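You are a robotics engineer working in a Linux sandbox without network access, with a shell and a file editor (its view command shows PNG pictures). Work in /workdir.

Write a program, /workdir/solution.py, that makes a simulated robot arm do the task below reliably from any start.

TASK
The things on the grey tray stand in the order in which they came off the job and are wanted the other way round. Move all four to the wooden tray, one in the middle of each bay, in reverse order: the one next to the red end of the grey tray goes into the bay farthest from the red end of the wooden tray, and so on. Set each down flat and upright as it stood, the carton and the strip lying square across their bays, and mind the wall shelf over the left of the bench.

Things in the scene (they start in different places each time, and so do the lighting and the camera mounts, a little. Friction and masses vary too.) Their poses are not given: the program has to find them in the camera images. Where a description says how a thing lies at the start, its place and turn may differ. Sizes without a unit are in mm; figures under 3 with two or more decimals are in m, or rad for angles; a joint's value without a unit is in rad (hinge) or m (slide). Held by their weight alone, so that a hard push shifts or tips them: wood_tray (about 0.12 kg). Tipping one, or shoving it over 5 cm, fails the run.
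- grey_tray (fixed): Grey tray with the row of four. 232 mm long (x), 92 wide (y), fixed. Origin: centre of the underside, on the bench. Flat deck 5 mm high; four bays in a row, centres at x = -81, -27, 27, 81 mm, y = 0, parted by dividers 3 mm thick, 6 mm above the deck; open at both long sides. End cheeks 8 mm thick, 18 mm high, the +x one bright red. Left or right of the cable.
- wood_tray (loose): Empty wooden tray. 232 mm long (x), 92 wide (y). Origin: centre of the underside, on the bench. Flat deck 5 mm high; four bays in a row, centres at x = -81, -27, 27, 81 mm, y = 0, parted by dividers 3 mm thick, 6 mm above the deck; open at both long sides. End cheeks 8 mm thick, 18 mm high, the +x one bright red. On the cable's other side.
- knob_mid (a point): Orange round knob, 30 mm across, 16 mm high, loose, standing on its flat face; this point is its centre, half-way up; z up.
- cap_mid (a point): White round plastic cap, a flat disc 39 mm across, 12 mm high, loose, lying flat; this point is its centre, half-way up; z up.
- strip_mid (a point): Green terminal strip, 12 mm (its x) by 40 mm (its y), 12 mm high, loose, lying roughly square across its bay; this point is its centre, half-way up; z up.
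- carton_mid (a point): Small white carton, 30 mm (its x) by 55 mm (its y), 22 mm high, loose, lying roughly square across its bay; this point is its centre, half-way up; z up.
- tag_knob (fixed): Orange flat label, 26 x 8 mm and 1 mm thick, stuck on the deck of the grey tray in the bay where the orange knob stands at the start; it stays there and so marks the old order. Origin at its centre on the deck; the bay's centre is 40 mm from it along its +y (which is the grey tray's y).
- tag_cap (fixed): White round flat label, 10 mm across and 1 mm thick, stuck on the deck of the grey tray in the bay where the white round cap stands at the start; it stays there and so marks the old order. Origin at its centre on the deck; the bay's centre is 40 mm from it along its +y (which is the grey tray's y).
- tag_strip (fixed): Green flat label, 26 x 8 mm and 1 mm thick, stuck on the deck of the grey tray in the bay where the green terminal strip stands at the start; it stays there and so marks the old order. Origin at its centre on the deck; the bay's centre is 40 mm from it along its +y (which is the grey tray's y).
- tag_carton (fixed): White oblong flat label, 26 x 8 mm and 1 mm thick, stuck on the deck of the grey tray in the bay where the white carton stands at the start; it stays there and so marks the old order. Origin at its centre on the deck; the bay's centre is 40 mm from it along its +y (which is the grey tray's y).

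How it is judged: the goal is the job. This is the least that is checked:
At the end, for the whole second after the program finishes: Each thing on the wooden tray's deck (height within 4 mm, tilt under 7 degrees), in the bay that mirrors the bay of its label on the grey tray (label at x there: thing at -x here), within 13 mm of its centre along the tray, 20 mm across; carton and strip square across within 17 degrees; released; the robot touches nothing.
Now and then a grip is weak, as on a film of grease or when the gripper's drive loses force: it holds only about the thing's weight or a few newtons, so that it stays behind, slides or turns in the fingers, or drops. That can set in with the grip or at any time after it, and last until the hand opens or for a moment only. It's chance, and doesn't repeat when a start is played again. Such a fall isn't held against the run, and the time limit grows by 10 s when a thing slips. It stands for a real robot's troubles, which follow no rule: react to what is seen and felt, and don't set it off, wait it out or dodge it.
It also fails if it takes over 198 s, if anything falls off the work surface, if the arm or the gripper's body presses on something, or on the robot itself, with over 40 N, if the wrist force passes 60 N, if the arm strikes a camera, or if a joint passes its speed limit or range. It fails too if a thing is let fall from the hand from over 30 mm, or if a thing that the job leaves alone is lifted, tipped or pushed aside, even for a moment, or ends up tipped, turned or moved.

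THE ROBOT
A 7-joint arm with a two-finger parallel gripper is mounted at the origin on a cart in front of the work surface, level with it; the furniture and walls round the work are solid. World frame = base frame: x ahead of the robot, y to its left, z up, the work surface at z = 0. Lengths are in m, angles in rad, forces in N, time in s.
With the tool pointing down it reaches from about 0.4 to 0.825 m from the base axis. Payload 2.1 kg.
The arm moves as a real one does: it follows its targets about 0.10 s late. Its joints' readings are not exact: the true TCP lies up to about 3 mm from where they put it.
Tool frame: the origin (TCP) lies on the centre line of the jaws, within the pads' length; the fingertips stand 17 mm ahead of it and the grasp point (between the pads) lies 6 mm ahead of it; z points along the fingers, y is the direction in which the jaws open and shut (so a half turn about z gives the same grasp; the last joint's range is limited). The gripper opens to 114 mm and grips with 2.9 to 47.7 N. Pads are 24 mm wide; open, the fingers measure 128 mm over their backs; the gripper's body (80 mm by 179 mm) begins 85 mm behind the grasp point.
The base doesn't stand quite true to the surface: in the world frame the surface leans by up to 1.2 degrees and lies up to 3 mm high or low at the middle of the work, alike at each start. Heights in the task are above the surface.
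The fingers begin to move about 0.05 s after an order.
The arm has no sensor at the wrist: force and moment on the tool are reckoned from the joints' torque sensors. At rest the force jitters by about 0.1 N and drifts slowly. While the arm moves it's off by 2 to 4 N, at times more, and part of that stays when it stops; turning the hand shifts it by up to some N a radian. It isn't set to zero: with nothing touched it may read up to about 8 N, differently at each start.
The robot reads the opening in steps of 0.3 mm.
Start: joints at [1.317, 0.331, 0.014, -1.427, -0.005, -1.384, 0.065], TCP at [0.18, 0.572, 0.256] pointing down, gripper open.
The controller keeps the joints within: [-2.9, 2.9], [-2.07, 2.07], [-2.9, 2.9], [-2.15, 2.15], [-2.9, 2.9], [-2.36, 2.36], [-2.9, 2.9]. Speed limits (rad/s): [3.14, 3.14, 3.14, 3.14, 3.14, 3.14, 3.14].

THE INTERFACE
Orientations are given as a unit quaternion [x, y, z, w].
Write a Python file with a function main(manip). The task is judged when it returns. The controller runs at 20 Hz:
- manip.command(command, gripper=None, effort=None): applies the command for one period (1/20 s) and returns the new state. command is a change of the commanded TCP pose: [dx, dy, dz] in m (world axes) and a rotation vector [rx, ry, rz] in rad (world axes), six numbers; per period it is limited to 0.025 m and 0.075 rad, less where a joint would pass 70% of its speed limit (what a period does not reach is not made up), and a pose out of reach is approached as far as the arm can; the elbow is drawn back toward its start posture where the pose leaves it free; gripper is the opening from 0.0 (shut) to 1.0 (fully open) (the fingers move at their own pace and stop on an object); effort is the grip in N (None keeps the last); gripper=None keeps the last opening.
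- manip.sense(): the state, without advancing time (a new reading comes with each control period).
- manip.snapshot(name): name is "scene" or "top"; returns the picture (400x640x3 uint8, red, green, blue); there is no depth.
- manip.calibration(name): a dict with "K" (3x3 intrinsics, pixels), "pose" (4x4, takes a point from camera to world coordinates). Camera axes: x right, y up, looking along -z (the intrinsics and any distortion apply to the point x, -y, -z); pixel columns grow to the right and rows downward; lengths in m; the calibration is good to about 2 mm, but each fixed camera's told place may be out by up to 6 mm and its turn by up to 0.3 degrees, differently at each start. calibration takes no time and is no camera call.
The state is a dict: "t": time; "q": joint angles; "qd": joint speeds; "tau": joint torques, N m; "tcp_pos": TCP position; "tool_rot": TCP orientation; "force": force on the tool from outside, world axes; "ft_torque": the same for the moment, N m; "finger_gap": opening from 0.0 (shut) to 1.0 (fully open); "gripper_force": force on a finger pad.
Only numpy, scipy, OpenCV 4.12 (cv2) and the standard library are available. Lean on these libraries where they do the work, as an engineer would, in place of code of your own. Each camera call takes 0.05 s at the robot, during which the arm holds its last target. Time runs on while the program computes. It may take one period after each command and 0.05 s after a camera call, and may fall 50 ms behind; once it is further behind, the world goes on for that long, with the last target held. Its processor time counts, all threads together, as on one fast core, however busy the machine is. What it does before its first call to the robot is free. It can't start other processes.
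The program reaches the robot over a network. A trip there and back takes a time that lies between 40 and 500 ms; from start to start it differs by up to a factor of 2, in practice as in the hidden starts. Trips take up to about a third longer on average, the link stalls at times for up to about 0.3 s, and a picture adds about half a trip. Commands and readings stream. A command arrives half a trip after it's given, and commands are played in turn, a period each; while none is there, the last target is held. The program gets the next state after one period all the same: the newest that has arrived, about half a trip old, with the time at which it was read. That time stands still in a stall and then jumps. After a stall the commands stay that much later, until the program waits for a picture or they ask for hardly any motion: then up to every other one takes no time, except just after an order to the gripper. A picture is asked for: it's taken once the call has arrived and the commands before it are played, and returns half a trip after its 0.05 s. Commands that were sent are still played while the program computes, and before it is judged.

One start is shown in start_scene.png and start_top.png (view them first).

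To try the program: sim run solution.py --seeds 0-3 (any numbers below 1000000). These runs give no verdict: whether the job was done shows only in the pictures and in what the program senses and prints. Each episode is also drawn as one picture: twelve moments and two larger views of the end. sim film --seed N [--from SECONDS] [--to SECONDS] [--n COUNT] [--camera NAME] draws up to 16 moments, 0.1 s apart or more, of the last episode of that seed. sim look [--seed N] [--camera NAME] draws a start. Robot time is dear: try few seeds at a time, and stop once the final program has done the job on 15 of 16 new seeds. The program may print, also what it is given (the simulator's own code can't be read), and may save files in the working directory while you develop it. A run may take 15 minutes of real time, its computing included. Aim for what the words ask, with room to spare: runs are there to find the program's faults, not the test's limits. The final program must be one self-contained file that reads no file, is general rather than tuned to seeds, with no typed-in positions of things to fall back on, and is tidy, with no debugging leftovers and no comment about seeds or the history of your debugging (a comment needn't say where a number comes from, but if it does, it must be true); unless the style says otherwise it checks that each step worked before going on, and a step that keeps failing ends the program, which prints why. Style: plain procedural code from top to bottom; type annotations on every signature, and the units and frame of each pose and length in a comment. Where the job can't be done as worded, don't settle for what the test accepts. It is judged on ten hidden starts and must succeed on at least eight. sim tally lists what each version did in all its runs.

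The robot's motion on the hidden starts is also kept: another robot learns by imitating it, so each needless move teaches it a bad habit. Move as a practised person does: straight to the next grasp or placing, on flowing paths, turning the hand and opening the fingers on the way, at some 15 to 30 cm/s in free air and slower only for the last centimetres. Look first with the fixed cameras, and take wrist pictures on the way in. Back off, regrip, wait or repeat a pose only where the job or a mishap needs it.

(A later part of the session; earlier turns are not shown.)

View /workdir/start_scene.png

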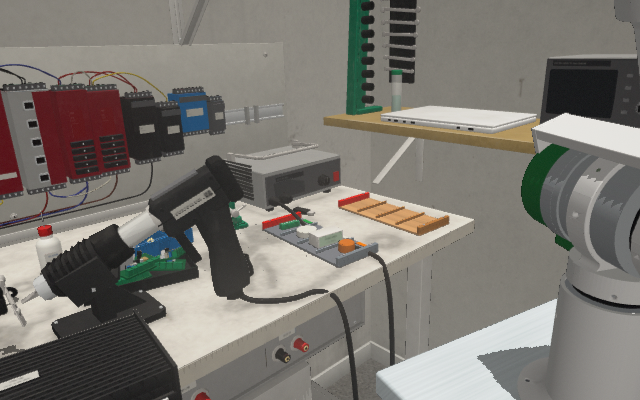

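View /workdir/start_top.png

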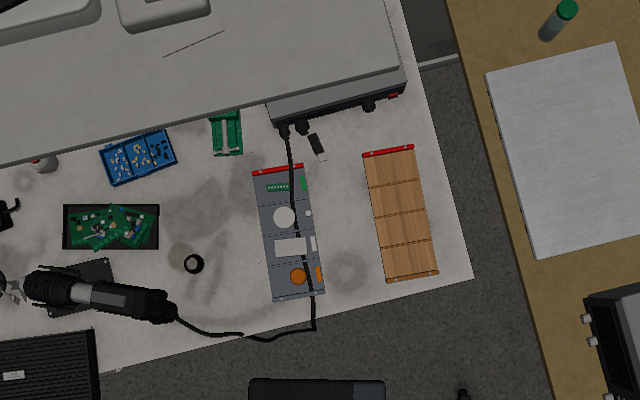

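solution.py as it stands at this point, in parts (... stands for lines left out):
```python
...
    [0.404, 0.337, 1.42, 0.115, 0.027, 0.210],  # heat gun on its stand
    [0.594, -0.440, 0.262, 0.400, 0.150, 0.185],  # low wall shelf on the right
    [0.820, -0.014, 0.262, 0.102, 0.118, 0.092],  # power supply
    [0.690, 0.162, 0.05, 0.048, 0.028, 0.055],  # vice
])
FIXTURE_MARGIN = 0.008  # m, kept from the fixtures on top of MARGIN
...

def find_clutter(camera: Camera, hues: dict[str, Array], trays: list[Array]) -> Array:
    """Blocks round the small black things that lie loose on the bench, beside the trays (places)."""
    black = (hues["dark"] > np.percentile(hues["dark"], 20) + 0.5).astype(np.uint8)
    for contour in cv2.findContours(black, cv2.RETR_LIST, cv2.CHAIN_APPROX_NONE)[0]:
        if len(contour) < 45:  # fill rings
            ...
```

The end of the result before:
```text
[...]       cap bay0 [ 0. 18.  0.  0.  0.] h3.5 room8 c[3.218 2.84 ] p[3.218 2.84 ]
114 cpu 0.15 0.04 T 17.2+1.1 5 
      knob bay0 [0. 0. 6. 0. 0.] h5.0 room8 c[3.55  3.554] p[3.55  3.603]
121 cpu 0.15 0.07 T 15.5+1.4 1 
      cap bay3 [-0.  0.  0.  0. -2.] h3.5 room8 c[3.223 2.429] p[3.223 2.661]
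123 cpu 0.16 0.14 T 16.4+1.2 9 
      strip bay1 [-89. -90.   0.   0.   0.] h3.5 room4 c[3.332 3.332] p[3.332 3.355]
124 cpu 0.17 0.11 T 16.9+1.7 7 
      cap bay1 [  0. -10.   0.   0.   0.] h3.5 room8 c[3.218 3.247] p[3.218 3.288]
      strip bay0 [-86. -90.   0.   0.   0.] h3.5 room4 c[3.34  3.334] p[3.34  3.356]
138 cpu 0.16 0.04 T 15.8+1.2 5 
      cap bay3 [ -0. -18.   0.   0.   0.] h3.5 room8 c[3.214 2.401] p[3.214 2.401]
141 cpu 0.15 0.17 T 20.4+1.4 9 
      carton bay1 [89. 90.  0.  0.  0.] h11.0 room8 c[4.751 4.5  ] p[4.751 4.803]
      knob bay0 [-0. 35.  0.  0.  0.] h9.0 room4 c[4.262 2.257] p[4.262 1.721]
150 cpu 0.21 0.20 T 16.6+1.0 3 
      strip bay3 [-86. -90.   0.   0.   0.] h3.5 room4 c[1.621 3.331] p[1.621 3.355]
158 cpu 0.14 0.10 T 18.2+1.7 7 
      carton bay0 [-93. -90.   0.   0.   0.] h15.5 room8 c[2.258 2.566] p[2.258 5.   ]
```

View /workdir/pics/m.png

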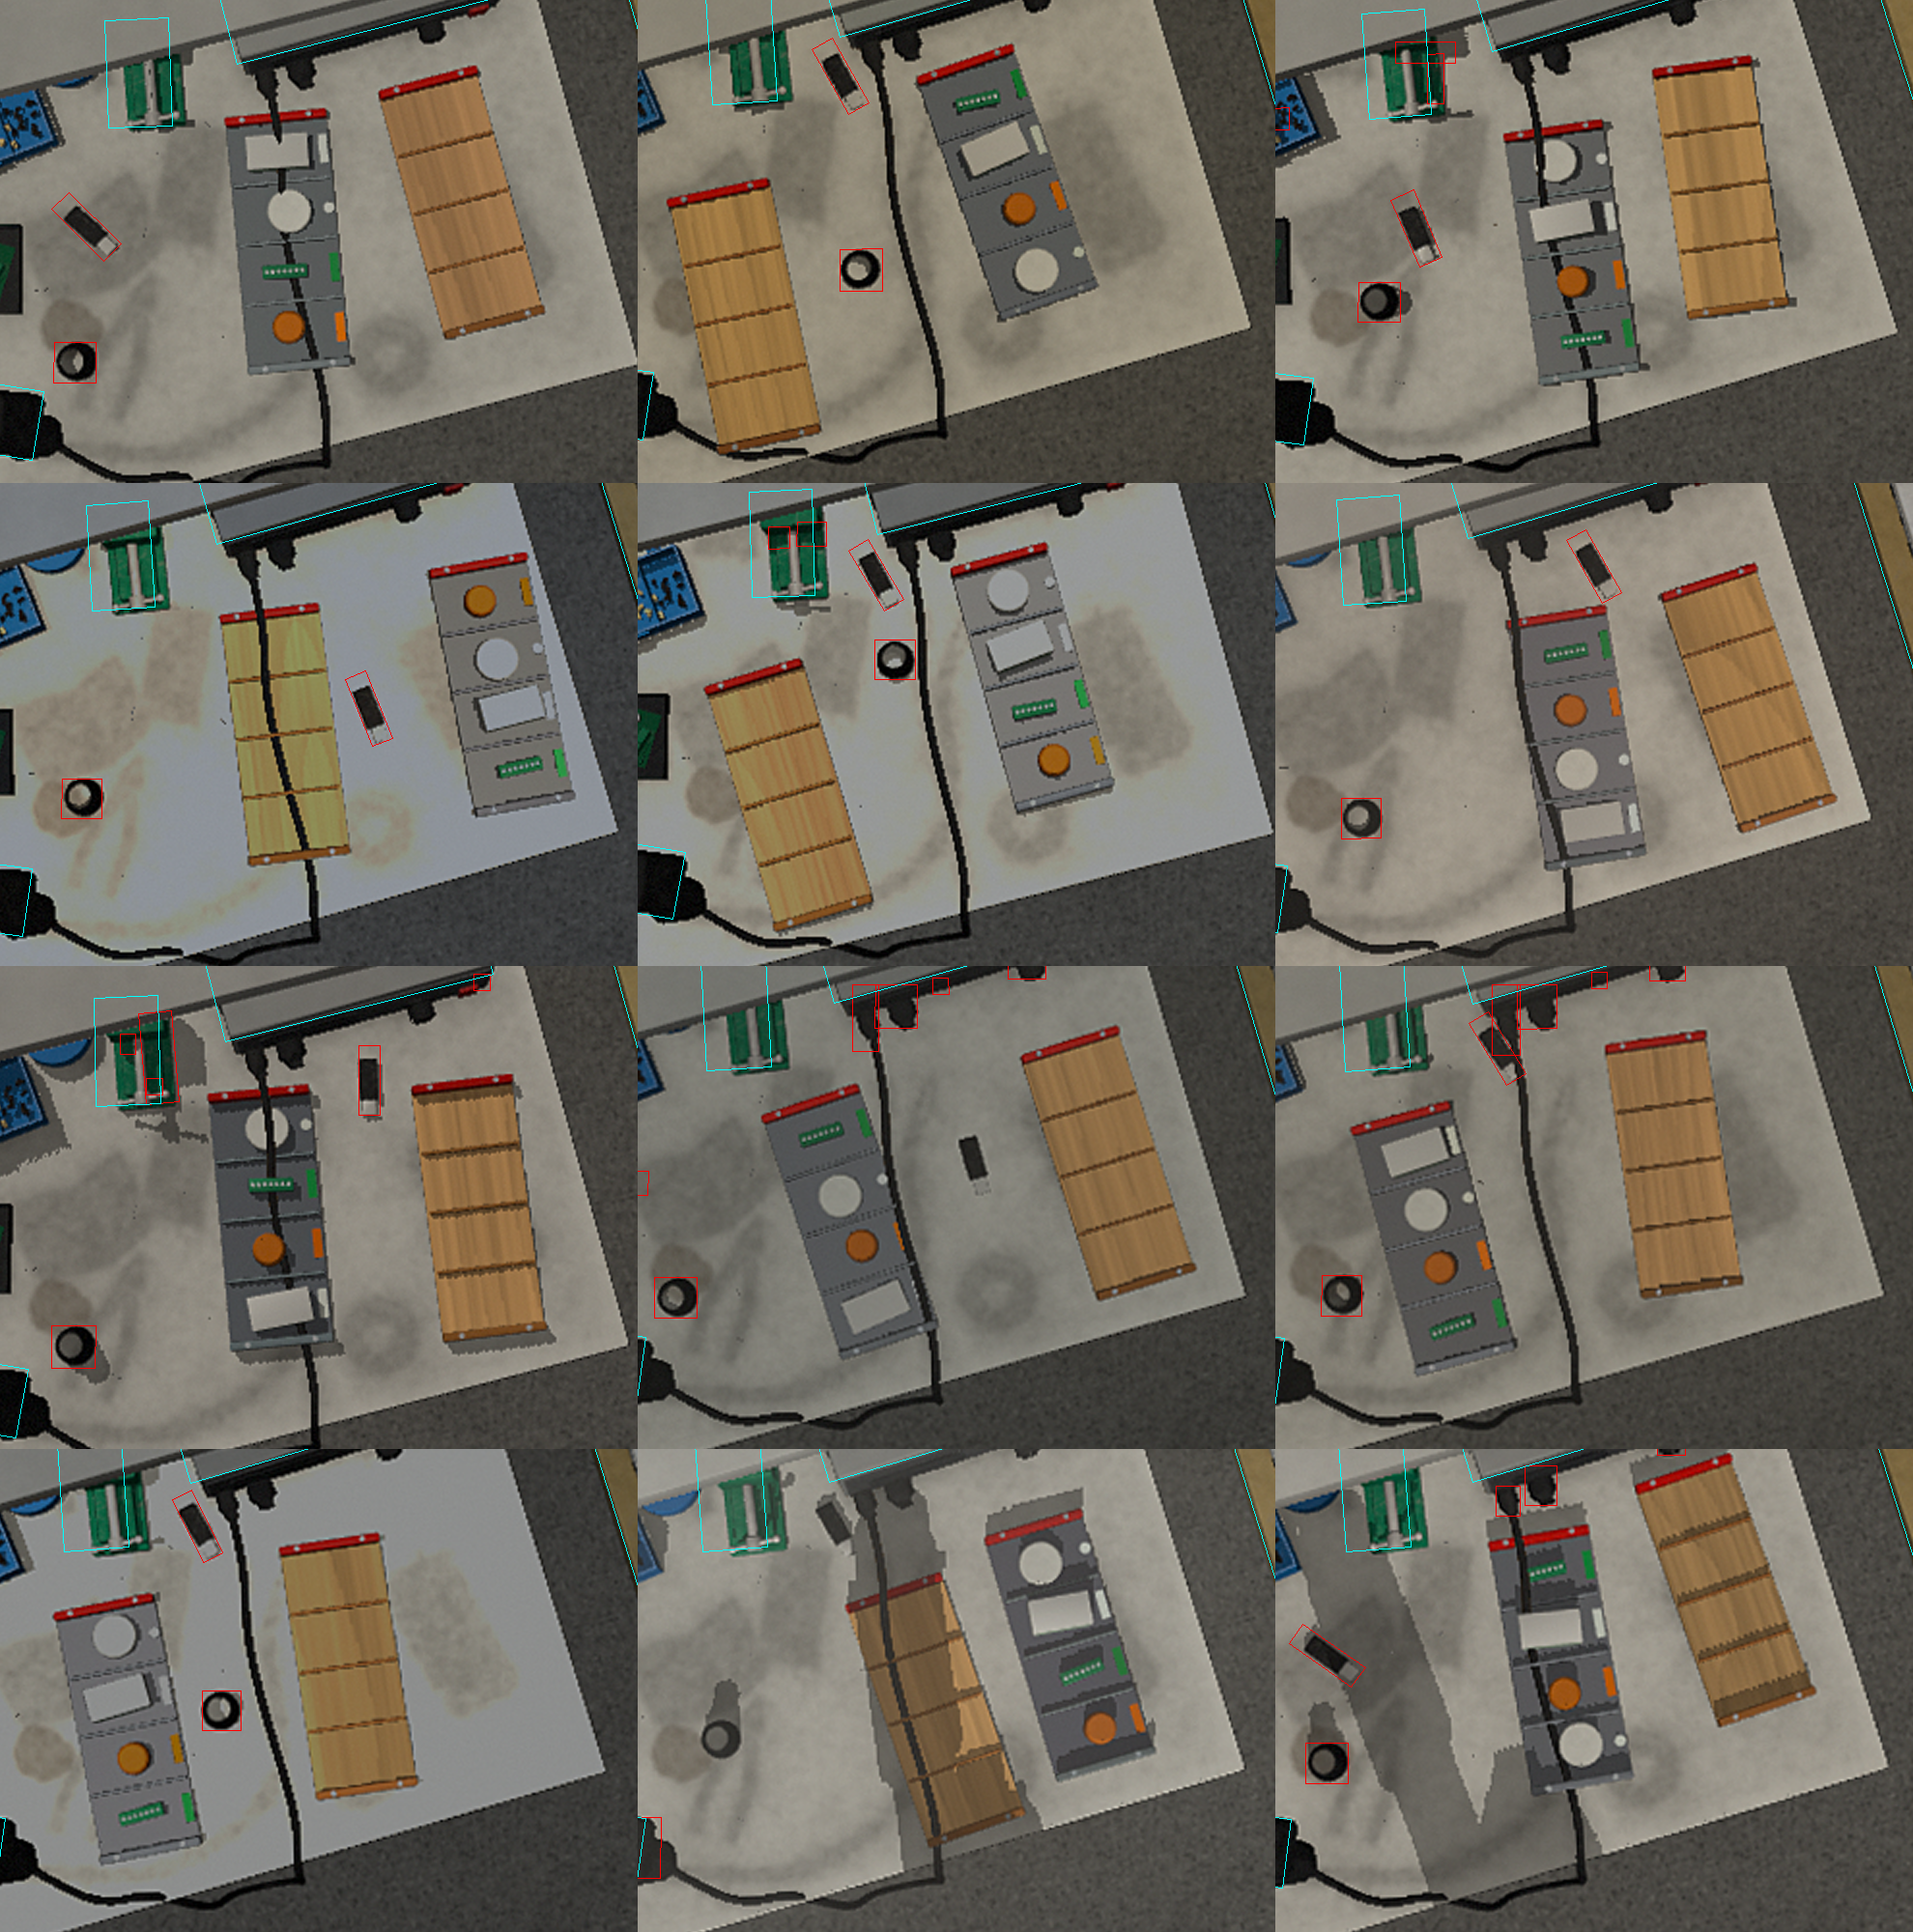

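```bash
cd /workdir; python3 - <<'E'
s=open('solution.py').read()
def rep(a,b):
    global s
    assert s.count(a)==1,a
    s=s.replace(a,b)
rep('''    black = (hues["dark"] > np.percentile(hues["dark"], 20) + 0.5).astype(np.uint8)''','''    lightest, darkest = np.percentile(hues["dark"][::4, ::4], (15, 98))
    black = (hues["dark"] > lightest + 0.6 * (darkest - lightest)).astype(np.uint8)''')
rep("[0.690, 0.162, 0.05, 0.048, 0.028, 0.055]","[0.690, 0.153, 0.05, 0.050, 0.028, 0.055]")
open('solution.py','w').write(s)
E
cat > dev/wrap.py <<'E'

import pickle
_main=main
class _P:
    def __init__(s,m): s.m=m;s.log=[];s.shots=[];s.grasps=[];s.n=0;s.drop=0;s.carry=-1
    def sense(s): return s.m.sense()
    def calibration(s,n): return s.m.calibration(n)
    def snapshot(s,n):
        im=s.m.snapshot(n);s.shots.append((len(s.log),im));return im
    def command(s,c,gripper=None,effort=None):
        if gripper==0 and np.abs(c).max()>1e-6: s.carry+=1
        elif gripper!=0: s.carry=-1
        k=len(s.grasps)-1
        if k in DROPS and DROPS[k]<=s.carry<DROPS[k]+3: gripper=(s.grasps[-1][1][2]+0.004)/0.114
        st=s.m.command(c,gripper=gripper,effort=effort);s.log.append((c,gripper,st));return st
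def main(manip):
    global plan_grasp,survey
    p=_P(manip);pg=plan_grasp;sv=survey;keep={}
    def plan(scene,name):
        g=pg(scene,name);p.grasps.append((name,tuple(g),len(p.log),{k:v.copy() for k,v in scene.places.items()},scene.wood.copy()));return g
    def surv(m):
        keep['s']=sv(m);return keep['s']
    plan_grasp=plan;survey=surv
    try: _main(p)
    finally:
        cal=manip.calibration('top');key='%.5f'%cal['pose'][0,3]
        pickle.dump(dict(log=p.log,shots=p.shots,grasps=p.grasps,cal=cal,scene=dict(keep['s'].__dict__),side=manip.snapshot('scene'),side_cal=manip.calibration('scene')),open(f'dev/r_{key}.pkl','wb'));print('log',key)
E
cat > dev/mk.sh <<'E'
cd /workdir; (cat solution.py; echo "DROPS=${1:-{\}}"; cat dev/wrap.py) > dev/run.py
E
sh dev/mk.sh; tail -32 dev/run.py | head -4; sim run dev/run.py --seeds 0-1
```

```text
    for name, place in scene.places.items():
        x, y = 1000 * local(goal(scene, name), place[:2])  # mm, tray's frame
        print(f"{name}: seen in bay {scene.bays[name] + 1}, {x:+.1f} mm along, {y:+.1f} mm across")
    print("Done: all four stand on the wooden tray in reverse order.")
seed 0: ran (27.38 s, 0.42 s of it while the program computed)
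  peaks (forces smoothed over 0.04 s; joint_speed as a share of its limit): {'wrist_N': 5.69, 'joint_speed': 0.34}
  printed:
    6.2 s, knob: set down
    10.6 s, strip: set down
    13.6 s, cap: it slipped out of the fingers
    19.4 s, cap: set down
    23.9 s, carton: set down
    knob: seen in bay 4, +0.1 mm along, +0.4 mm across
    cap: seen in bay 2, +0.5 mm along, +1.1 mm across
    strip: seen in bay 3, -0.3 mm along, +0.0 mm across
    carton: seen in bay 1, +0.1 mm along, +0.8 mm across
    Done: all four stand on the wooden tray in reverse order.
    log 0.43934
seed 1: ran (28.07 s, 0.25 s of it while the program computed)
  peaks (forces smoothed over 0.04 s; joint_speed as a share of its limit): {'wrist_N': 5.06, 'joint_speed': 0.48}
  printed:
    7.3 s, cap: set down
    12.5 s, knob: set down
    18.2 s, carton: set down
    23.6 s, strip: set down
    knob: seen in bay 3, +1.3 mm along, -1.8 mm across
    cap: seen in bay 4, +1.7 mm along, -2.2 mm across
    strip: seen in bay 1, -1.3 mm along, +0.4 mm across
    carton: seen in bay 2, -0.2 mm along, -0.3 mm across
    Done: all four stand on the wooden tray in reverse order.
    log 0.43914
seed 0 drawn, picture: /workdir/pics/film_20_0.png
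seed 1 drawn, picture: /workdir/pics/film_20_1.png
2 run
```

View /workdir/pics/film_20_0.png

View /workdir/pics/film_20_1.png

```bash
cd /workdir/dev; cat > lg.py <<'E'
import sys,pickle,numpy as np;sys.path.insert(0,'/workdir')
import solution as S
np.set_printoptions(precision=1,suppress=True,linewidth=200)
d=pickle.load(open(f'r_{sys.argv[1]}.pkl','rb'));a,b=float(sys.argv[2]),float(sys.argv[3]);P=S.START_TCP.copy()
for i,(c,g,s) in enumerate(d['log']):
    P=P+c[:3]
    if a<=s['t']<=b: print(i,'%.2f'%s['t'],P*1000,(s['tcp_pos']-P)*1000,'g %.0f %.1f F%.1f'%(g*114,s['finger_gap']*114,s['gripper_force']),s['force'],'v%.0f'%(np.linalg.norm(c[:3])*2000))
E
python3 lg.py 0.43934 3.2 14
```

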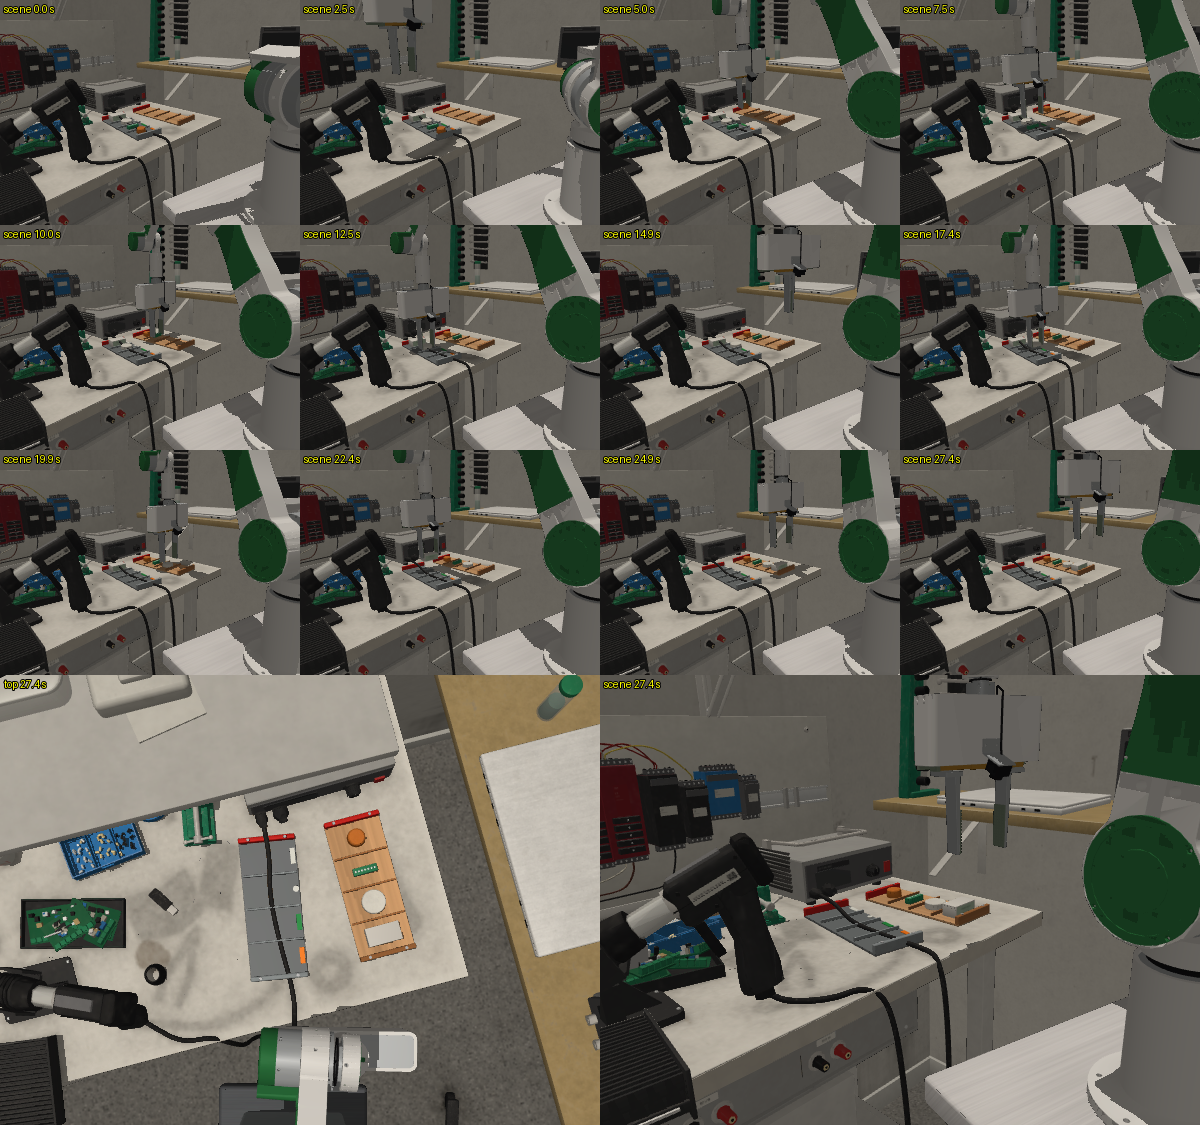

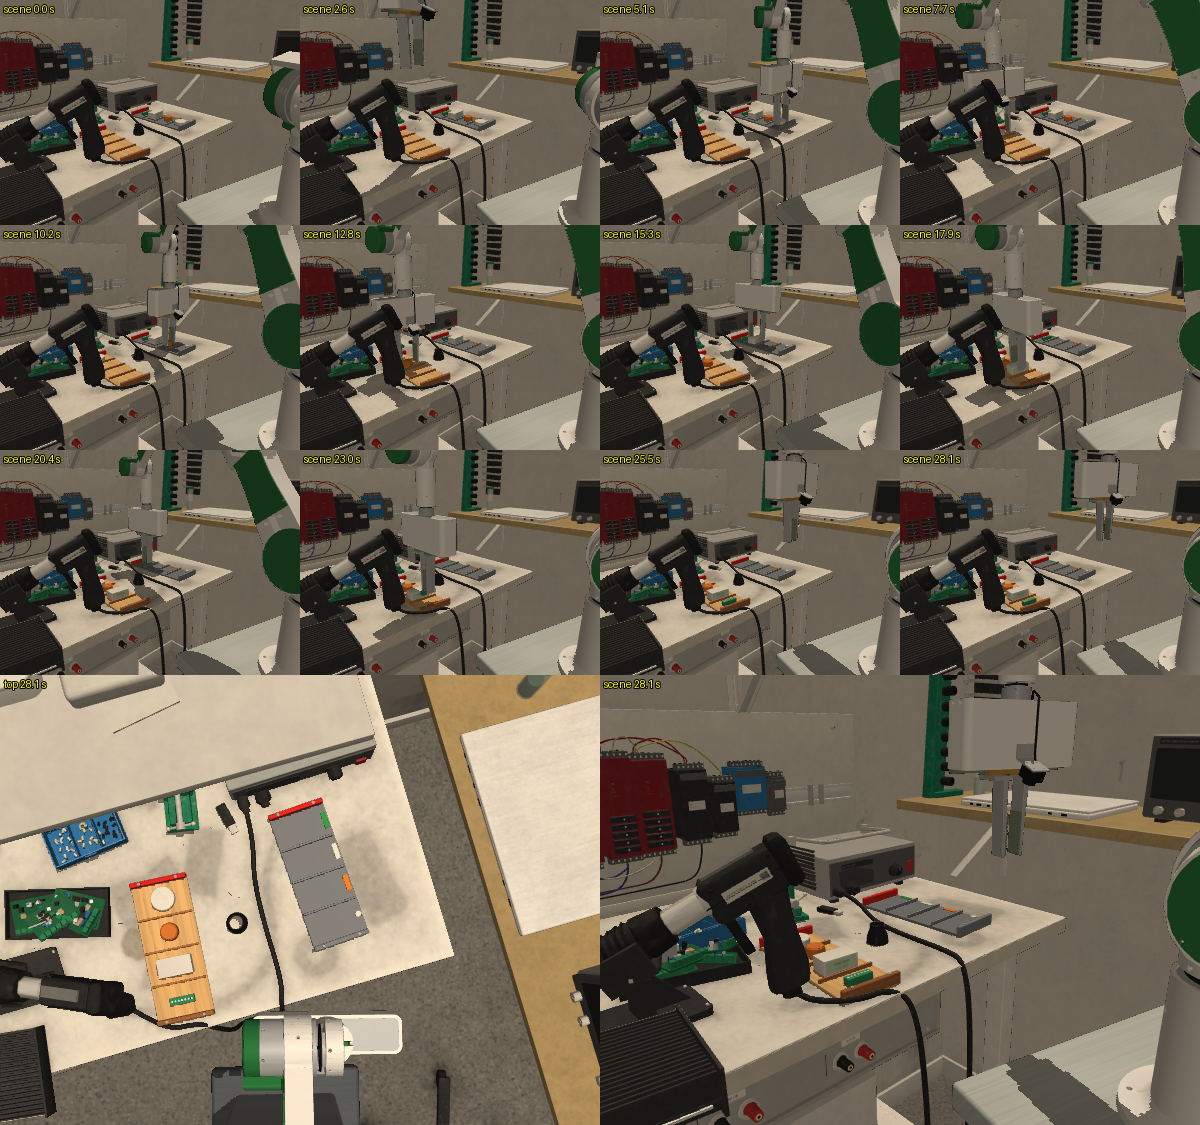

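```text
55 3.21 [469.9  29.3  31.5] [-0.1 -1.9 19.3] g 46 45.9 F0.0 [ 8.3 -5.4 -3.1] v3
56 3.26 [469.9  29.3  30.3] [-0. -2. 14.] g 46 45.9 F0.0 [ 8.7 -4.2 -2.1] v2
57 3.31 [469.9  29.3  29.5] [ 0.1 -1.7 10.2] g 46 45.9 F0.0 [ 7.9 -5.2 -3.7] v1
58 3.35 [469.9  29.3  29.3] [ 0.3 -1.2  7.9] g 46 45.9 F0.0 [ 7.6 -5.5 -2.3] v1
59 3.41 [469.9  29.3  29.2] [ 0.5 -0.7  5.3] g 46 45.9 F0.0 [ 6.6 -4.9 -2.4] v0
60 3.45 [469.9  29.3  29.2] [ 0.5 -0.4  3.8] g 46 45.9 F0.0 [ 6.6 -4.9 -1.7] v0
61 3.49 [469.9  29.3  29.2] [ 0.5 -0.2  2.5] g 0 45.9 F0.0 [ 6.  -3.7 -1.5] v0
62 3.55 [469.9  29.3  29.2] [0.4 0.1 1.1] g 0 45.9 F0.0 [ 6.6 -3.4 -2.4] v0
63 3.60 [469.9  29.3  29.2] [0.3 0.3 0.5] g 0 45.9 F0.0 [ 6.9 -4.2 -2.9] v0
64 3.65 [469.9  29.3  29.2] [0.3 0.5 0.1] g 0 45.9 F0.0 [ 7.3 -4.6 -3.3] v0
65 3.71 [469.9  29.3  29.2] [ 0.3  0.6 -0.1] g 0 45.1 F0.0 [ 7.4 -4.7 -3.3] v0
66 3.76 [469.9  29.3  29.2] [ 0.2  0.5 -0.3] g 0 40.5 F0.0 [ 7.4 -4.5 -3.5] v0
67 3.81 [469.9  29.3  29.2] [ 0.1  0.5 -0.5] g 0 34.5 F0.0 [ 7.5 -5.1 -3.5] v0
68 3.86 [469.9  29.3  29.2] [ 0.1  0.5 -0.6] g 0 29.6 F14.0 [ 7.3 -5.2 -2.4] v0
69 3.89 [469.9  29.3  29.2] [ 0.1  0.5 -0.6] g 0 29.6 F14.0 [ 7.4 -4.9 -0.9] v0
70 3.96 [469.9  29.3  30.9] [ 0.1  0.5 -2.3] g 0 29.6 F14.0 [ 7.2 -4.7  1.5] v3
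71 3.99 [469.9  29.3  36.6] [ 0.1  0.5 -8. ] g 0 29.6 F14.0 [ 7.1 -4.4  2.5] v11
72 4.06 [469.9  29.3  45.9] [  0.1   0.5 -17.3] g 0 29.6 F14.0 [ 7.1 -4.3  3.2] v19
73 4.09 [470.   29.3  56.3] [  0.    0.5 -27.7] g 0 29.6 F14.0 [ 7.1 -4.1  2.9] v21
74 4.15 [470.8  28.7  64.4] [ -0.8   1.1 -35.8] g 0 29.6 F14.0 [ 7.2 -4.   0.2] v16
75 4.21 [473.2  27.   68.5] [ -3.4   2.5 -39. ] g 0 29.6 F14.0 [ 9.1 -3.7 -4.8] v10
76 4.24 [477.6  24.   69.1] [ -9.3   5.  -37.6] g 0 29.6 F14.0 [10.1 -6.  -4.6] v11
77 4.31 [484.3  19.4  69.1] [-20.1   9.8 -29. ] g 0 29.6 F14.0 [ 8.7 -5.1 -8.1] v16
78 4.34 [493.1  13.4  69.1] [-29.3  16.1 -23. ] g 0 29.6 F14.0 [ 5.9 -5.2 -7.4] v21
79 4.40 [503.5   6.2  69.1] [-37.8  23.5 -12.7] g 0 29.6 F14.0 [ 7.2 -5.2 -5.4] v25
80 4.46 [514.9  -1.6  69.1] [-46.   31.4  -6. ] g 0 29.6 F14.0 [ 8.4 -3.9 -3.4] v28
81 4.51 [526.4  -9.6  69.1] [-52.8  35.8  -2.8] g 0 29.6 F14.0 [ 6.5 -4.7 -3.5] v28
82 4.55 [538.  -17.5  69.1] [-58.7  40.   -1.2] g 0 29.6 F14.0 [ 6.8 -3.  -4.2] v28
83 4.61 [549.5 -25.5  69.1] [-60.8  41.4  -0.4] g 0 29.6 F14.0 [ 4.6 -2.5 -3.9] v28
84 4.65 [561.  -33.4  69.1] [-64.3  43.9  -0.2] g 0 29.6 F14.0 [ 6.6 -4.1 -4.6] v28
85 4.71 [572.6 -41.3  69.1] [-63.2  43.1  -0.1] g 0 29.6 F14.0 [ 7.8 -3.7 -2. ] v28
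86 4.75 [584.1 -49.3  69.1] [-65.2  44.4  -0. ] g 0 29.6 F14.0 [ 7.3 -4.8 -4.9] v28
87 4.81 [595.6 -57.2  69.1] [-63.  43.  -0.] g 0 29.6 F14.0 [ 6.8 -3.6 -3.4] v28
88 4.83 [607.2 -65.1  69.1] [-68.4  46.9  -0. ] g 0 29.6 F14.0 [ 7.4 -3.3 -4.1] v28
89 4.90 [618.7 -73.1  69.1] [-63.3  44.2  -0.1] g 0 29.6 F14.0 [ 6.6 -3.4 -4.2] v28
90 4.95 [630.  -80.8  69.1] [-62.8  44.   -0. ] g 0 29.6 F14.0 [ 7.2 -3.6 -4.9] v27
91 5.01 [640.1 -87.8  69.1] [-59.5  41.6  -0.1] g 0 29.6 F14.0 [ 6.8 -3.  -4.5] v25
92 5.05 [648.5 -93.6  69.1] [-58.3  40.7  -0.1] g 0 29.6 F14.0 [ 7.4 -3.2 -4.1] v20
93 5.09 [654.7 -97.8  69.1] [-54.9  38.3  -0.1] g 0 29.6 F14.0 [ 6.1 -2.9 -4.7] v15
94 5.15 [ 658.7 -100.6   69.1] [-45.4  31.7  -0.1] g 0 29.6 F14.0 [ 4.6 -3.4 -2.9] v10
95 5.19 [ 660.7 -102.    68.1] [-38.   26.4   1. ] g 0 29.6 F14.0 [ 6.7 -4.6 -2.3] v5
96 5.25 [ 661.3 -102.4   62.7] [-26.4  17.4   6.3] g 0 29.6 F14.0 [ 6.6 -4.7 -4.4] v11
97 5.31 [ 661.3 -102.4   53.4] [-16.5   8.6  15.6] g 0 29.6 F14.0 [ 9.3 -3.1 -5.7] v19
98 5.34 [ 661.3 -102.4   43.8] [-11.8   5.3  25.2] g 0 29.6 F14.0 [ 6.4 -2.1 -3.6] v19
99 5.41 [ 661.3 -102.4   37.7] [-5.2  0.7 31. ] g 0 29.6 F14.0 [ 7.6 -3.4 -3.1] v12
100 5.45 [ 661.3 -102.4   35.3] [-2.6 -0.9 32.6] g 0 29.6 F14.0 [ 7.2 -4.1 -2.2] v5
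101 5.51 [ 661.3 -102.4   33.7] [-0.7 -1.5 29.8] g 0 29.6 F14.0 [ 7.4 -4.1 -3.5] v3
102 5.55 [ 661.3 -102.4   32.4] [ 0.8 -1.2 25.8] g 0 29.6 F14.0 [ 7.6 -1.9 -1.1] v3
103 5.60 [ 661.3 -102.4   31.6] [ 2.3 -0.5 18.3] g 0 29.6 F14.0 [ 7.6 -2.1 -1.8] v2
104 5.66 [ 661.3 -102.4   31.2] [1.1 0.6 9.7] g 0 29.6 F14.0 [ 8.6 -4.2 -3.4] v1
105 5.71 [ 661.3 -102.4   31.1] [0.5 1.  5.3] g 0 29.6 F14.0 [ 9.3 -4.7 -3.7] v0
106 5.74 [ 661.3 -102.4   31.1] [0.6 1.  3.6] g 0 29.6 F14.0 [ 9.  -3.7 -2. ] v0
107 5.80 [ 661.3 -102.4   31.1] [0.8 0.8 1.9] g 0 29.6 F14.0 [ 7.7 -2.5 -3. ] v0
108 5.86 [ 661.3 -102.4   31.1] [0.7 0.7 0.8] g 0 29.6 F14.0 [ 8.6 -2.  -2.9] v0
109 5.90 [ 661.3 -102.4   31.1] [0.7 0.6 0.2] g 46 29.6 F14.0 [ 8.3 -3.2 -2.6] v0
110 5.96 [ 661.3 -102.4   31.1] [ 0.4  0.6 -0.6] g 46 29.6 F14.0 [ 8.6 -3.9 -2.7] v0
111 6.01 [ 661.3 -102.4   31.1] [ 0.5  0.6 -0.7] g 46 29.6 F14.0 [ 8.5 -2.7  1.1] v0
112 6.06 [ 661.3 -102.4   31.1] [ 0.5  0.6 -0.7] g 46 29.6 F14.0 [ 8.4 -2.7  2.8] v0
113 6.11 [ 661.3 -102.4   31.1] [ 0.5  0.7 -0.9] g 46 30.4 F0.0 [ 8.1 -2.9 -1.8] v0
114 6.16 [ 661.3 -102.4   31.1] [ 0.3  1.  -2.4] g 46 35.0 F0.0 [ 8.4 -2.8 -3.4] v0
115 6.21 [ 661.3 -102.4   31.1] [-1.1  1.  -2.9] g 46 41.1 F0.0 [ 9.7 -4.4 -3. ] v0
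116 6.25 [ 661.3 -102.4   33.2] [-1.5  0.9 -5. ] g 46 43.9 F0.0 [ 9.4 -4.2 -3.6] v4
117 6.29 [ 661.3 -102.4   39.6] [ -1.2   0.6 -11.2] g 46 45.1 F0.0 [ 9.4 -3.6 -3.6] v13
118 6.36 [ 661.3 -102.4   49.1] [ -0.1  -0.2 -20.3] g 46 45.7 F0.0 [ 9.5 -3.4 -3.5] v19
119 6.41 [ 661.2 -102.3   58.1] [  0.   -0.2 -28.8] g 56 45.9 F0.0 [ 8.9 -3.4 -3.3] v18
120 6.45 [ 660.5 -101.6   63.1] [  0.9  -0.8 -33.4] g 56 45.9 F0.0 [ 8.6 -3.  -3.7] v10
121 6.51 [658.4 -99.6  64.1] [  2.3  -2.6 -32.5] g 56 45.9 F0.0 [ 7.9 -3.5 -4.5] v6
122 6.55 [654.6 -95.9  64.1] [  4.6  -6.  -29.2] g 56 45.9 F0.0 [ 7.4 -3.4 -5.9] v11
123 6.61 [648.8 -90.3  64.1] [  8.4 -11.4 -20.6] g 56 47.1 F0.0 [ 7.5 -3.3 -6.1] v16
124 6.65 [641.1 -82.9  64.1] [ 15.8 -18.8 -13. ] g 56 50.5 F0.0 [ 7.7 -3.1 -4.7] v21
125 6.70 [632.  -74.1  64.1] [ 27.2 -27.9  -5.4] g 56 54.0 F0.0 [ 8.7 -2.3 -4.5] v25
126 6.75 [622.1 -64.5  64.1] [ 38.6 -36.9  -0.8] g 56 55.4 F0.0 [ 7.4 -3.3 -3.8] v28
127 6.80 [612.  -54.7  64.1] [ 45.8 -44.6   1.3] g 56 55.7 F0.0 [ 7.3 -4.1 -4.4] v28
128 6.86 [601.9 -45.   64.1] [ 49.6 -48.1   1.1] g 56 56.0 F0.0 [ 9.2 -3.7 -3.2] v28
129 6.90 [591.9 -35.3  64.1] [ 53.9 -51.5   0.7] g 56 56.0 F0.0 [ 9.2 -5.5  0. ] v28
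130 6.96 [581.8 -25.5  64.1] [ 54.2 -51.1   0.6] g 56 56.0 F0.0 [ 8.  -5.8 -3.9] v28
131 6.99 [571.7 -15.8  64.1] [ 58.1 -54.5   0.6] g 56 56.0 F0.0 [ 9.1 -4.9 -5.1] v28
132 7.04 [561.7  -6.1  64.1] [ 58.5 -54.3   0.7] g 56 56.0 F0.0 [ 8.5 -5.1 -2.2] v28
133 7.11 [551.6   3.6  64.1] [ 55.3 -50.5   0.8] g 56 56.0 F0.0 [ 8.5 -4.4 -3.2] v28
134 7.15 [542.3  12.7  64.1] [ 56.3 -51.3   0.9] g 56 56.0 F0.0 [ 8.8 -6.6 -2.3] v26
135 7.21 [534.2  20.5  64.1] [ 52.7 -47.6   1. ] g 56 56.0 F0.0 [ 9.1 -4.8 -4.8] v22
136 7.26 [527.9  26.6  64.1] [ 48.9 -43.8   1. ] g 56 56.0 F0.0 [ 9.1 -4.7 -3.8] v18
137 7.30 [523.6  30.7  64.1] [ 44.8 -39.7   1.1] g 56 56.0 F0.0 [ 9.6 -7.9 -4.4] v12
138 7.36 [521.1  33.2  64.1] [ 35.7 -30.6   1.1] g 56 56.0 F0.0 [ 8.7 -4.8 -3.4] v7
139 7.41 [520.1  34.1  62. ] [ 27.1 -21.9   3.3] g 56 56.0 F0.0 [ 9.3 -5.8 -4.2] v5
140 7.45 [519.9  34.3  55. ] [ 19.3 -14.   10.4] g 56 56.0 F0.0 [10.1 -6.5 -5.2] v14
141 7.51 [519.9  34.3  45.1] [10.  -5.9 20.2] g 56 56.0 F0.0 [ 9.3 -3.2 -3.5] v20
142 7.56 [519.9  34.3  36.9] [ 5.2 -1.4 28.5] g 56 56.0 F0.0 [ 9.1 -4.  -2.8] v16
143 7.59 [519.9  34.3  32.9] [ 3.2  0.7 32.4] g 56 56.0 F0.0 [ 9.4 -4.4 -4.2] v8
144 7.65 [519.9  34.3  31.3] [ 1.8  1.8 32.2] g 56 56.0 F0.0 [10.1 -5.2 -2.8] v3
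145 7.70 [519.9  34.3  29.9] [ 1.7  1.1 29.7] g 56 56.0 F0.0 [ 8.8 -4.6 -1.8] v3
146 7.75 [519.9  34.3  28.8] [ 2.2  0.8 23.1] g 56 56.0 F0.0 [ 9.2 -5.2 -2.2] v2
147 7.81 [519.9  34.3  28.2] [ 2.7  0.6 14.4] g 56 56.0 F0.0 [ 9.1 -5.5 -2.9] v1
148 7.85 [519.9  34.3  28.1] [2.1 0.3 9.9] g 56 56.0 F0.0 [ 9.7 -5.  -2.1] v0
149 7.90 [519.9  34.3  28.1] [ 1.4 -0.5  6.3] g 56 56.0 F0.0 [ 9.2 -4.1 -2.2] v0
150 7.94 [519.9  34.3  28.1] [ 1.3 -0.8  4.4] g 56 56.0 F0.0 [ 8.7 -5.3 -3.4] v0
151 8.01 [519.9  34.3  28.1] [ 1.4 -0.3  2.2] g 0 56.0 F0.0 [ 8.3 -5.2 -2. ] v0
152 8.06 [519.9  34.3  28.1] [ 1.2 -0.   1.2] g 0 56.0 F0.0 [ 9.6 -4.7 -2.1] v0
153 8.10 [519.9  34.3  28.1] [1.  0.1 0.7] g 0 56.0 F0.0 [ 9.7 -4.1 -2.1] v0
154 8.13 [519.9  34.3  28.1] [0.9 0.2 0.5] g 0 56.0 F0.0 [ 9.4 -4.6 -2.2] v0
155 8.21 [519.9  34.3  28.1] [0.7 0.3 0.2] g 0 55.1 F0.0 [ 9.1 -4.9 -1.5] v0
156 8.26 [519.9  34.3  28.1] [0.6 0.3 0. ] g 0 50.5 F0.0 [ 9.  -5.1 -1.6] v0
157 8.31 [519.9  34.3  28.1] [ 0.6  0.4 -0.1] g 0 44.5 F0.0 [ 8.4 -5.1 -1.1] v0
158 8.34 [519.9  34.3  28.1] [ 0.5  0.3 -0.2] g 0 40.2 F0.4 [ 8.4 -5.7 -0.7] v0
159 8.41 [519.9  34.3  28.1] [ 0.5  0.3 -0.2] g 0 39.9 F14.0 [ 8.3 -5.4  0.4] v0
160 8.45 [519.9  34.3  29.8] [ 0.5  0.3 -1.9] g 0 39.9 F14.0 [ 8.5 -5.2  1.2] v3
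161 8.50 [519.9  34.3  35.4] [ 0.5  0.4 -7.6] g 0 39.9 F14.0 [ 8.7 -5.2  1.7] v11
162 8.55 [519.9  34.3  44.8] [  0.5   0.4 -17. ] g 0 39.9 F14.0 [ 8.5 -5.1  2.3] v19
163 8.61 [519.9  34.2  55.1] [  0.4   0.4 -27.3] g 0 39.9 F14.0 [ 8.5 -5.3  3.1] v21
164 8.66 [520.5  33.3  63.1] [ -0.1   1.3 -35.3] g 0 39.9 F14.0 [ 8.4 -5.2  3.5] v16
165 8.71 [521.9  30.8  66.8] [ -2.1   3.8 -38.6] g 0 39.9 F14.0 [ 9.6 -5.3 -3. ] v9
166 8.76 [524.7  26.2  67.4] [ -7.7   8.2 -36. ] g 0 39.9 F14.0 [10.4 -4.9 -6.7] v11
167 8.80 [528.8  19.3  67.4] [-13.9  14.8 -30.5] g 0 39.9 F14.0 [ 9.2 -4.5 -6.6] v16
168 8.84 [534.2  10.1  67.4] [-20.7  23.7 -23.1] g 0 39.9 F14.0 [ 7.7 -4.8 -4.8] v21
169 8.91 [540.7  -0.8  67.4] [-25.5  34.8 -11.8] g 0 39.9 F14.0 [ 8.4 -6.  -4.1] v25
170 8.95 [547.7 -12.7  67.4] [-30.7  46.9  -7. ] g 0 39.9 F14.0 [ 5.1 -4.9 -4.1] v28
171 9.01 [554.8 -24.8  67.4] [-33.8  54.4  -3.6] g 0 39.9 F14.0 [ 5.6 -4.5 -4.5] v28
172 9.05 [562.  -36.8  67.4] [-37.6  61.   -1.8] g 0 39.9 F14.0 [ 6.  -3.7 -5. ] v28
173 9.09 [569.1 -48.9  67.4] [-40.8  66.4  -1. ] g 0 39.9 F14.0 [ 7.  -2.5 -4. ] v28
174 9.14 [576.2 -60.9  67.4] [-42.2  68.8  -0.6] g 0 39.9 F14.0 [ 8.4 -2.8 -4.2] v28
175 9.21 [583.3 -73.   67.4] [-40.4  65.7  -0.4] g 0 39.9 F14.0 [ 6.8 -3.2 -4.1] v28
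176 9.25 [590.3 -84.7  67.4] [-41.3  67.3  -0.4] g 0 39.9 F14.0 [ 7.8 -3.6 -3.4] v27
177 9.30 [596.5 -95.2  67.4] [-40.   65.6  -0.4] g 0 39.9 F14.0 [ 7.5 -3.1 -4.5] v24
178 9.36 [ 601.6 -103.8   67.4] [-35.7  60.   -0.4] g 0 39.9 F14.0 [ 9.1 -1.3 -4.8] v20
179 9.39 [ 605.3 -110.2   67.4] [-34.   58.1  -0.4] g 0 39.9 F14.0 [ 6.5 -2.6 -4.3] v15
180 9.45 [ 607.7 -114.2   67.4] [-28.3  48.   -0.4] g 0 39.9 F14.0 [ 7.7 -2.9 -3.4] v9
181 9.45 [ 608.9 -116.2   66.1] [-29.5  50.    0.9] g 0 39.9 F14.0 [ 7.7 -2.9 -3.4] v5
182 9.56 [ 609.3 -116.8   60.5] [-15.7  24.3   6.5] g 0 39.9 F14.0 [ 6.9 -3.  -4.3] v11
183 9.59 [ 609.3 -116.8   51. ] [-12.3  17.   16. ] g 0 39.9 F14.0 [ 7.8 -3.3 -3.2] v19
184 9.64 [ 609.3 -116.8   41.5] [-8.   9.1 25.4] g 0 39.9 F14.0 [ 8.6 -5.2 -3.5] v19
185 9.70 [ 609.3 -116.8   35.7] [-5.5  4.2 31.2] g 0 39.9 F14.0 [ 7.4 -3.9 -4.5] v12
186 9.75 [ 609.3 -116.8   33.4] [-2.8  1.7 33. ] g 0 39.9 F14.0 [ 7.4 -3.9 -3.7] v4
187 9.80 [ 609.3 -116.8   31.9] [-1.2  0.1 32.5] g 0 39.9 F14.0 [ 7.8 -3.4 -1.4] v3
188 9.83 [ 609.3 -116.8   30.6] [-0.3 -0.3 30.7] g 0 39.9 F14.0 [ 8.4 -2.8 -1.5] v3
189 9.91 [ 609.3 -116.8   29.8] [ 2.6 -0.1 20.5] g 0 39.9 F14.0 [ 8.9 -3.8 -0.5] v2
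190 9.95 [ 609.3 -116.8   29.4] [ 1.9  0.6 13.9] g 0 39.9 F14.0 [ 7.9 -4.3 -3.2] v1
191 9.99 [ 609.3 -116.8   29.4] [1.2 1.1 8.5] g 0 39.9 F14.0 [ 6.5 -4.2 -4.1] v0
192 10.05 [ 609.3 -116.8   29.4] [0.8 1.2 4.3] g 0 39.9 F14.0 [ 6.7 -1.5 -3.2] v0
193 10.11 [ 609.3 -116.8   29.4] [1.  1.  2.3] g 0 39.9 F14.0 [ 7.7 -1.4 -1.1] v0
194 10.15 [ 609.3 -116.8   29.4] [0.9 0.9 1.3] g 0 39.9 F14.0 [ 9.4 -1.5 -1.6] v0
195 10.21 [ 609.3 -116.8   29.4] [0.8 0.8 0.4] g 56 39.9 F14.0 [ 8.5 -2.7 -2.7] v0
196 10.26 [ 609.3 -116.8   29.4] [0.7 0.7 0.1] g 56 39.9 F14.0 [ 8.7 -3.2 -2.6] v0
197 10.30 [ 609.3 -116.8   29.4] [ 0.7  0.6 -0. ] g 56 39.9 F14.0 [ 9.1 -3.4 -2.3] v0
198 10.36 [ 609.3 -116.8   29.4] [ 0.6  0.6 -0.1] g 56 39.9 F14.0 [ 8.8 -3.4 -1.6] v0
199 10.40 [ 609.3 -116.8   29.4] [ 0.6  0.6 -0.2] g 56 39.9 F14.0 [ 8.7 -2.9 -0.7] v0
200 10.46 [ 609.3 -116.8   29.4] [ 0.6  0.5 -0.4] g 56 42.8 F0.0 [ 9.1 -2.7 -2.6] v0
201 10.51 [ 609.3 -116.8   29.4] [ 0.2  0.4 -0.6] g 56 48.2 F0.0 [ 8.5 -2.1 -2.2] v0
202 10.56 [ 609.3 -116.8   29.4] [ 0.1  0.4 -0.8] g 56 53.1 F0.0 [ 8.3 -2.3 -2.2] v0
203 10.61 [ 609.3 -116.8   31.3] [ 0.1  0.3 -2.8] g 56 55.1 F0.0 [ 8.8 -2.6 -2.1] v4
204 10.66 [ 609.3 -116.8   37.5] [-0.   0.3 -9.2] g 56 55.7 F0.0 [ 9.1 -3.1 -2. ] v12
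205 10.71 [ 609.3 -116.8   47.1] [ -0.1   0.3 -18.8] g 56 56.0 F0.0 [ 8.8 -2.8 -1.8] v19
206 10.74 [ 609.2 -116.7   56.5] [ -0.1   0.3 -28.3] g 55 56.0 F0.0 [ 8.8 -2.7 -1.6] v19
207 10.81 [ 609.  -115.7   62.3] [  0.1  -0.7 -34.2] g 55 56.0 F0.0 [ 8.5 -2.7 -1.4] v12
208 10.85 [ 608.3 -112.9   63.9] [  0.8  -3.5 -35.8] g 55 56.0 F0.0 [ 9.  -2.6 -1.7] v7
209 10.90 [ 607.  -107.7   63.9] [  0.2  -8.4 -34.2] g 55 56.0 F0.0 [ 9.2 -2.8 -5. ] v11
210 10.96 [605.1 -99.8  63.9] [ -0.1 -15.9 -27.8] g 55 56.0 F0.0 [ 9.1 -2.7 -6.9] v16
211 11.01 [602.6 -89.5  63.9] [  1.6 -26.3 -18.8] g 55 55.4 F0.0 [ 7.9 -3.6 -6. ] v21
212 11.05 [599.6 -77.1  63.9] [  5.4 -38.7 -11.5] g 55 55.1 F0.0 [ 7.9 -3.5 -4.4] v25
213 11.10 [596.4 -63.7  63.9] [ 11.  -52.3  -5.1] g 55 55.1 F0.0 [ 6.3 -5.3 -4.8] v28
214 11.16 [593.1 -50.1  63.9] [ 15.2 -62.8  -1.4] g 55 55.1 F0.0 [ 6.7 -4.2 -6.4] v28
215 11.21 [589.8 -36.5  63.9] [ 18.3 -70.5   0.1] g 55 55.1 F0.0 [ 8.6 -5.3 -3.9] v28
216 11.25 [586.4 -22.9  63.9] [ 20.  -77.    0.4] g 55 55.1 F0.0 [ 7.1 -5.4 -3.2] v28
217 11.31 [583.2  -9.5  63.9] [ 20.5 -77.8   0.4] g 55 55.1 F0.0 [ 9.  -5.1 -4. ] v28
218 11.34 [580.2   2.9  63.9] [ 21.7 -81.9   0.3] g 55 55.1 F0.0 [ 6.8 -3.5 -4.1] v25
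219 11.39 [577.6  13.3  63.9] [ 21.2 -78.7   0.3] g 55 55.1 F0.0 [ 9.1 -4.9 -4.1] v21
220 11.45 [575.7  21.3  63.9] [ 19.5 -70.3   0.3] g 55 55.1 F0.0 [ 8.9 -5.7 -4.2] v16
221 11.50 [574.4  26.6  63.9] [ 17.5 -61.6   0.4] g 55 55.1 F0.0 [ 8.2 -5.3 -3.5] v11
222 11.55 [573.7  29.5  63.8] [ 15.  -50.7   0.4] g 55 55.1 F0.0 [ 8.  -4.9 -4.7] v6
223 11.61 [573.5  30.6  61.1] [ 11.5 -35.8   3.2] g 55 55.1 F0.0 [ 7.3 -5.3 -3.1] v6
224 11.64 [573.4  30.7  53.5] [  9.6 -26.9  10.8] g 55 55.1 F0.0 [ 7.7 -5.6 -2.6] v15
225 11.68 [573.4  30.7  43.7] [  7.4 -16.5  20.7] g 55 55.1 F0.0 [ 9.4 -4.2 -2.9] v20
226 11.75 [573.4  30.7  36.2] [ 4.5 -6.3 28.2] g 55 55.1 F0.0 [ 8.2 -6.7 -3.7] v15
227 11.80 [573.4  30.7  33. ] [ 3.1 -0.7 31.4] g 55 55.1 F0.0 [10.1 -4.3 -4.1] v6
228 11.85 [573.4  30.7  31.4] [ 2.5  1.9 32.2] g 55 55.1 F0.0 [ 9.  -6.1 -3.9] v3
229 11.91 [573.4  30.7  30. ] [ 2.7  2.5 30.4] g 55 55.1 F0.0 [10.1 -4.6 -1.4] v3
230 11.95 [573.4  30.7  29. ] [ 3.   2.2 25.7] g 55 55.1 F0.0 [10.3 -5.1 -2. ] v2
231 12.01 [573.4  30.7  28.5] [ 1.9  1.6 16.4] g 55 55.1 F0.0 [ 8.  -6.  -3.7] v1
232 12.06 [573.4  30.7  28.4] [ 0.9  0.9 10. ] g 55 55.1 F0.0 [ 8.6 -3.6 -3.9] v0
233 12.11 [573.4  30.7  28.4] [ 0.6 -0.1  6.1] g 55 55.1 F0.0 [ 8.9 -3.8 -1.1] v0
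234 12.13 [573.4  30.7  28.4] [ 0.6 -0.6  4.9] g 0 55.1 F0.0 [ 8.4 -4.  -2.4] v0
235 12.20 [573.4  30.7  28.4] [ 0.7 -1.2  2.6] g 0 55.1 F0.0 [ 8.3 -3.9 -3. ] v0
236 12.25 [573.4  30.7  28.4] [ 0.7 -0.8  1.4] g 0 55.1 F0.0 [ 7.6 -3.5 -2.2] v0
237 12.30 [573.4  30.7  28.4] [ 0.6 -0.5  0.7] g 0 55.1 F0.0 [ 7.  -3.5 -2.6] v0
238 12.34 [573.4  30.7  28.4] [ 0.5 -0.3  0.4] g 0 55.1 F0.0 [ 7.1 -3.3 -1.8] v0
239 12.39 [573.4  30.7  28.4] [ 0.5 -0.1  0.2] g 0 53.4 F0.0 [ 6.8 -3.8 -1.7] v0
240 12.46 [573.4  30.7  28.4] [0.4 0.1 0. ] g 0 46.5 F0.0 [ 7.1 -3.8 -2.3] v0
241 12.50 [573.4  30.7  28.4] [ 0.4  0.2 -0. ] g 0 41.4 F0.0 [ 8.2 -3.9 -1.9] v0
242 12.56 [573.4  30.7  28.4] [ 0.4  0.2 -0.1] g 0 38.5 F14.0 [ 7.9 -3.9 -1.7] v0
243 12.60 [573.4  30.7  28.4] [ 0.4  0.2 -0.1] g 0 38.5 F14.0 [ 8.2 -3.9 -1.3] v0
244 12.66 [573.4  30.7  30.2] [ 0.4  0.2 -1.8] g 0 38.5 F14.0 [ 8.1 -3.8 -0.9] v3
245 12.70 [573.4  30.7  35.9] [ 0.4  0.2 -7.6] g 0 38.5 F14.0 [ 8.  -3.9 -1. ] v12
246 12.74 [573.4  30.7  45.3] [  0.4   0.2 -17. ] g 0 38.5 F14.0 [ 8.  -3.9 -0.6] v19
247 12.81 [573.4  30.6  55.6] [  0.4   0.3 -27.2] g 0 38.5 F14.0 [ 8.3 -3.6 -0.3] v20
248 12.86 [573.3  29.6  63.2] [  0.5   1.3 -34.9] g 0 38.5 F14.0 [ 8.1 -4.  -0.1] v15
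249 12.88 [573.   26.7  66.7] [  0.8   4.2 -38.4] g 0 38.5 F14.0 [ 8.2 -3.9  0.1] v9
250 12.96 [572.5  21.3  67.1] [ -1.4   9.6 -38. ] g 0 38.5 F14.0 [ 9.4 -5.4 -4.4] v11
251 13.01 [571.7  13.3  67.1] [ -2.9  17.6 -33.2] g 0 38.5 F14.0 [ 9.9 -4.3 -5.5] v16
252 13.04 [570.6   2.7  67.1] [ -1.4  28.  -27.6] g 0 38.5 F14.0 [ 9.1 -5.3 -5.8] v21
253 13.09 [569.4  -9.9  67.1] [  0.8  40.7 -18.2] g 0 38.5 F14.0 [ 7.9 -4.1 -5.3] v25
254 13.15 [568.  -23.7  67.1] [ 3.1 54.3 -9.3] g 0 39.1 F3.3 [ 9.3 -4.2 -4.9] v28
255 13.20 [566.6 -37.6  67.1] [ 4.9 67.1 -4.9] g 0 39.1 F1.2 [ 8.1 -3.3 -3.8] v28
256 13.24 [565.2 -51.5  67.1] [ 6.1 76.3 -3.3] g 0 39.1 F1.1 [ 6.5 -3.9 -5.4] v28
257 13.30 [563.8 -65.5  67.1] [ 7.5 81.3 -1.9] g 0 39.1 F1.1 [ 7.7 -3.5 -3.9] v28
258 13.36 [562.4 -79.4  67.1] [ 9.1 83.4 -1.1] g 0 32.7 F0.0 [ 8.6 -2.6 -2.5] v28
259 13.41 [561.4 -89.1  67.1] [ 8.9 80.2 -1. ] g 0 19.2 F0.0 [ 6.9 -0.6 -3.1] v20
260 13.46 [560.9 -94.7  67.1] [ 8.2 71.7 -0.9] g 0 7.5 F0.0 [ 7.2 -2.7 -3.6] v11
261 13.50 [560.7 -96.8  67.1] [ 7.3 61.8 -0.9] g 0 3.2 F0.0 [ 8.6 -1.5 -2.5] v4
262 13.55 [560.7 -96.8  67.1] [ 5.9 47.5 -0.9] g 0 1.1 F0.0 [ 8.2 -2.7 -4.5] v0
263 13.61 [560.1 -96.7  67.6] [ 4.7 30.6 -1.4] g 0 0.6 F0.0 [ 8.1 -2.3 -3.8] v2
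264 13.65 [558.1 -96.4  69.7] [ 5.2 18.3 -3.5] g 0 0.6 F0.0 [ 7.4 -3.2 -5.3] v6
265 13.69 [553.8 -95.6  74.1] [ 7.2  6.7 -7.6] g 0 0.6 F0.0 [ 9.3 -2.1 -2.9] v12
266 13.76 [547.  -94.4  81.3] [ 11.4  -7.  -14.3] g 0 0.6 F0.0 [ 8.2 -5.7 -4.8] v20
267 13.81 [537.4 -92.8  91.1] [ 21.2  -8.  -24.4] g 0 0.6 F0.0 [ 7.5 -4.1 -2.6] v28
268 13.85 [525.6 -90.7 103.1] [ 33.4  -8.1 -36.7] g 0 0.6 F0.0 [ 6.8 -4.6 -1.5] v34
269 13.90 [512.4 -88.4 116.6] [ 48.2  -6.7 -49.7] g 0 0.6 F0.0 [ 7.1 -3.2 -4.2] v38
270 13.95 [498.6 -86.  130.5] [ 60.2  -6.8 -61. ] g 0 0.6 F0.0 [ 6.3 -3.  -4.3] v39
```

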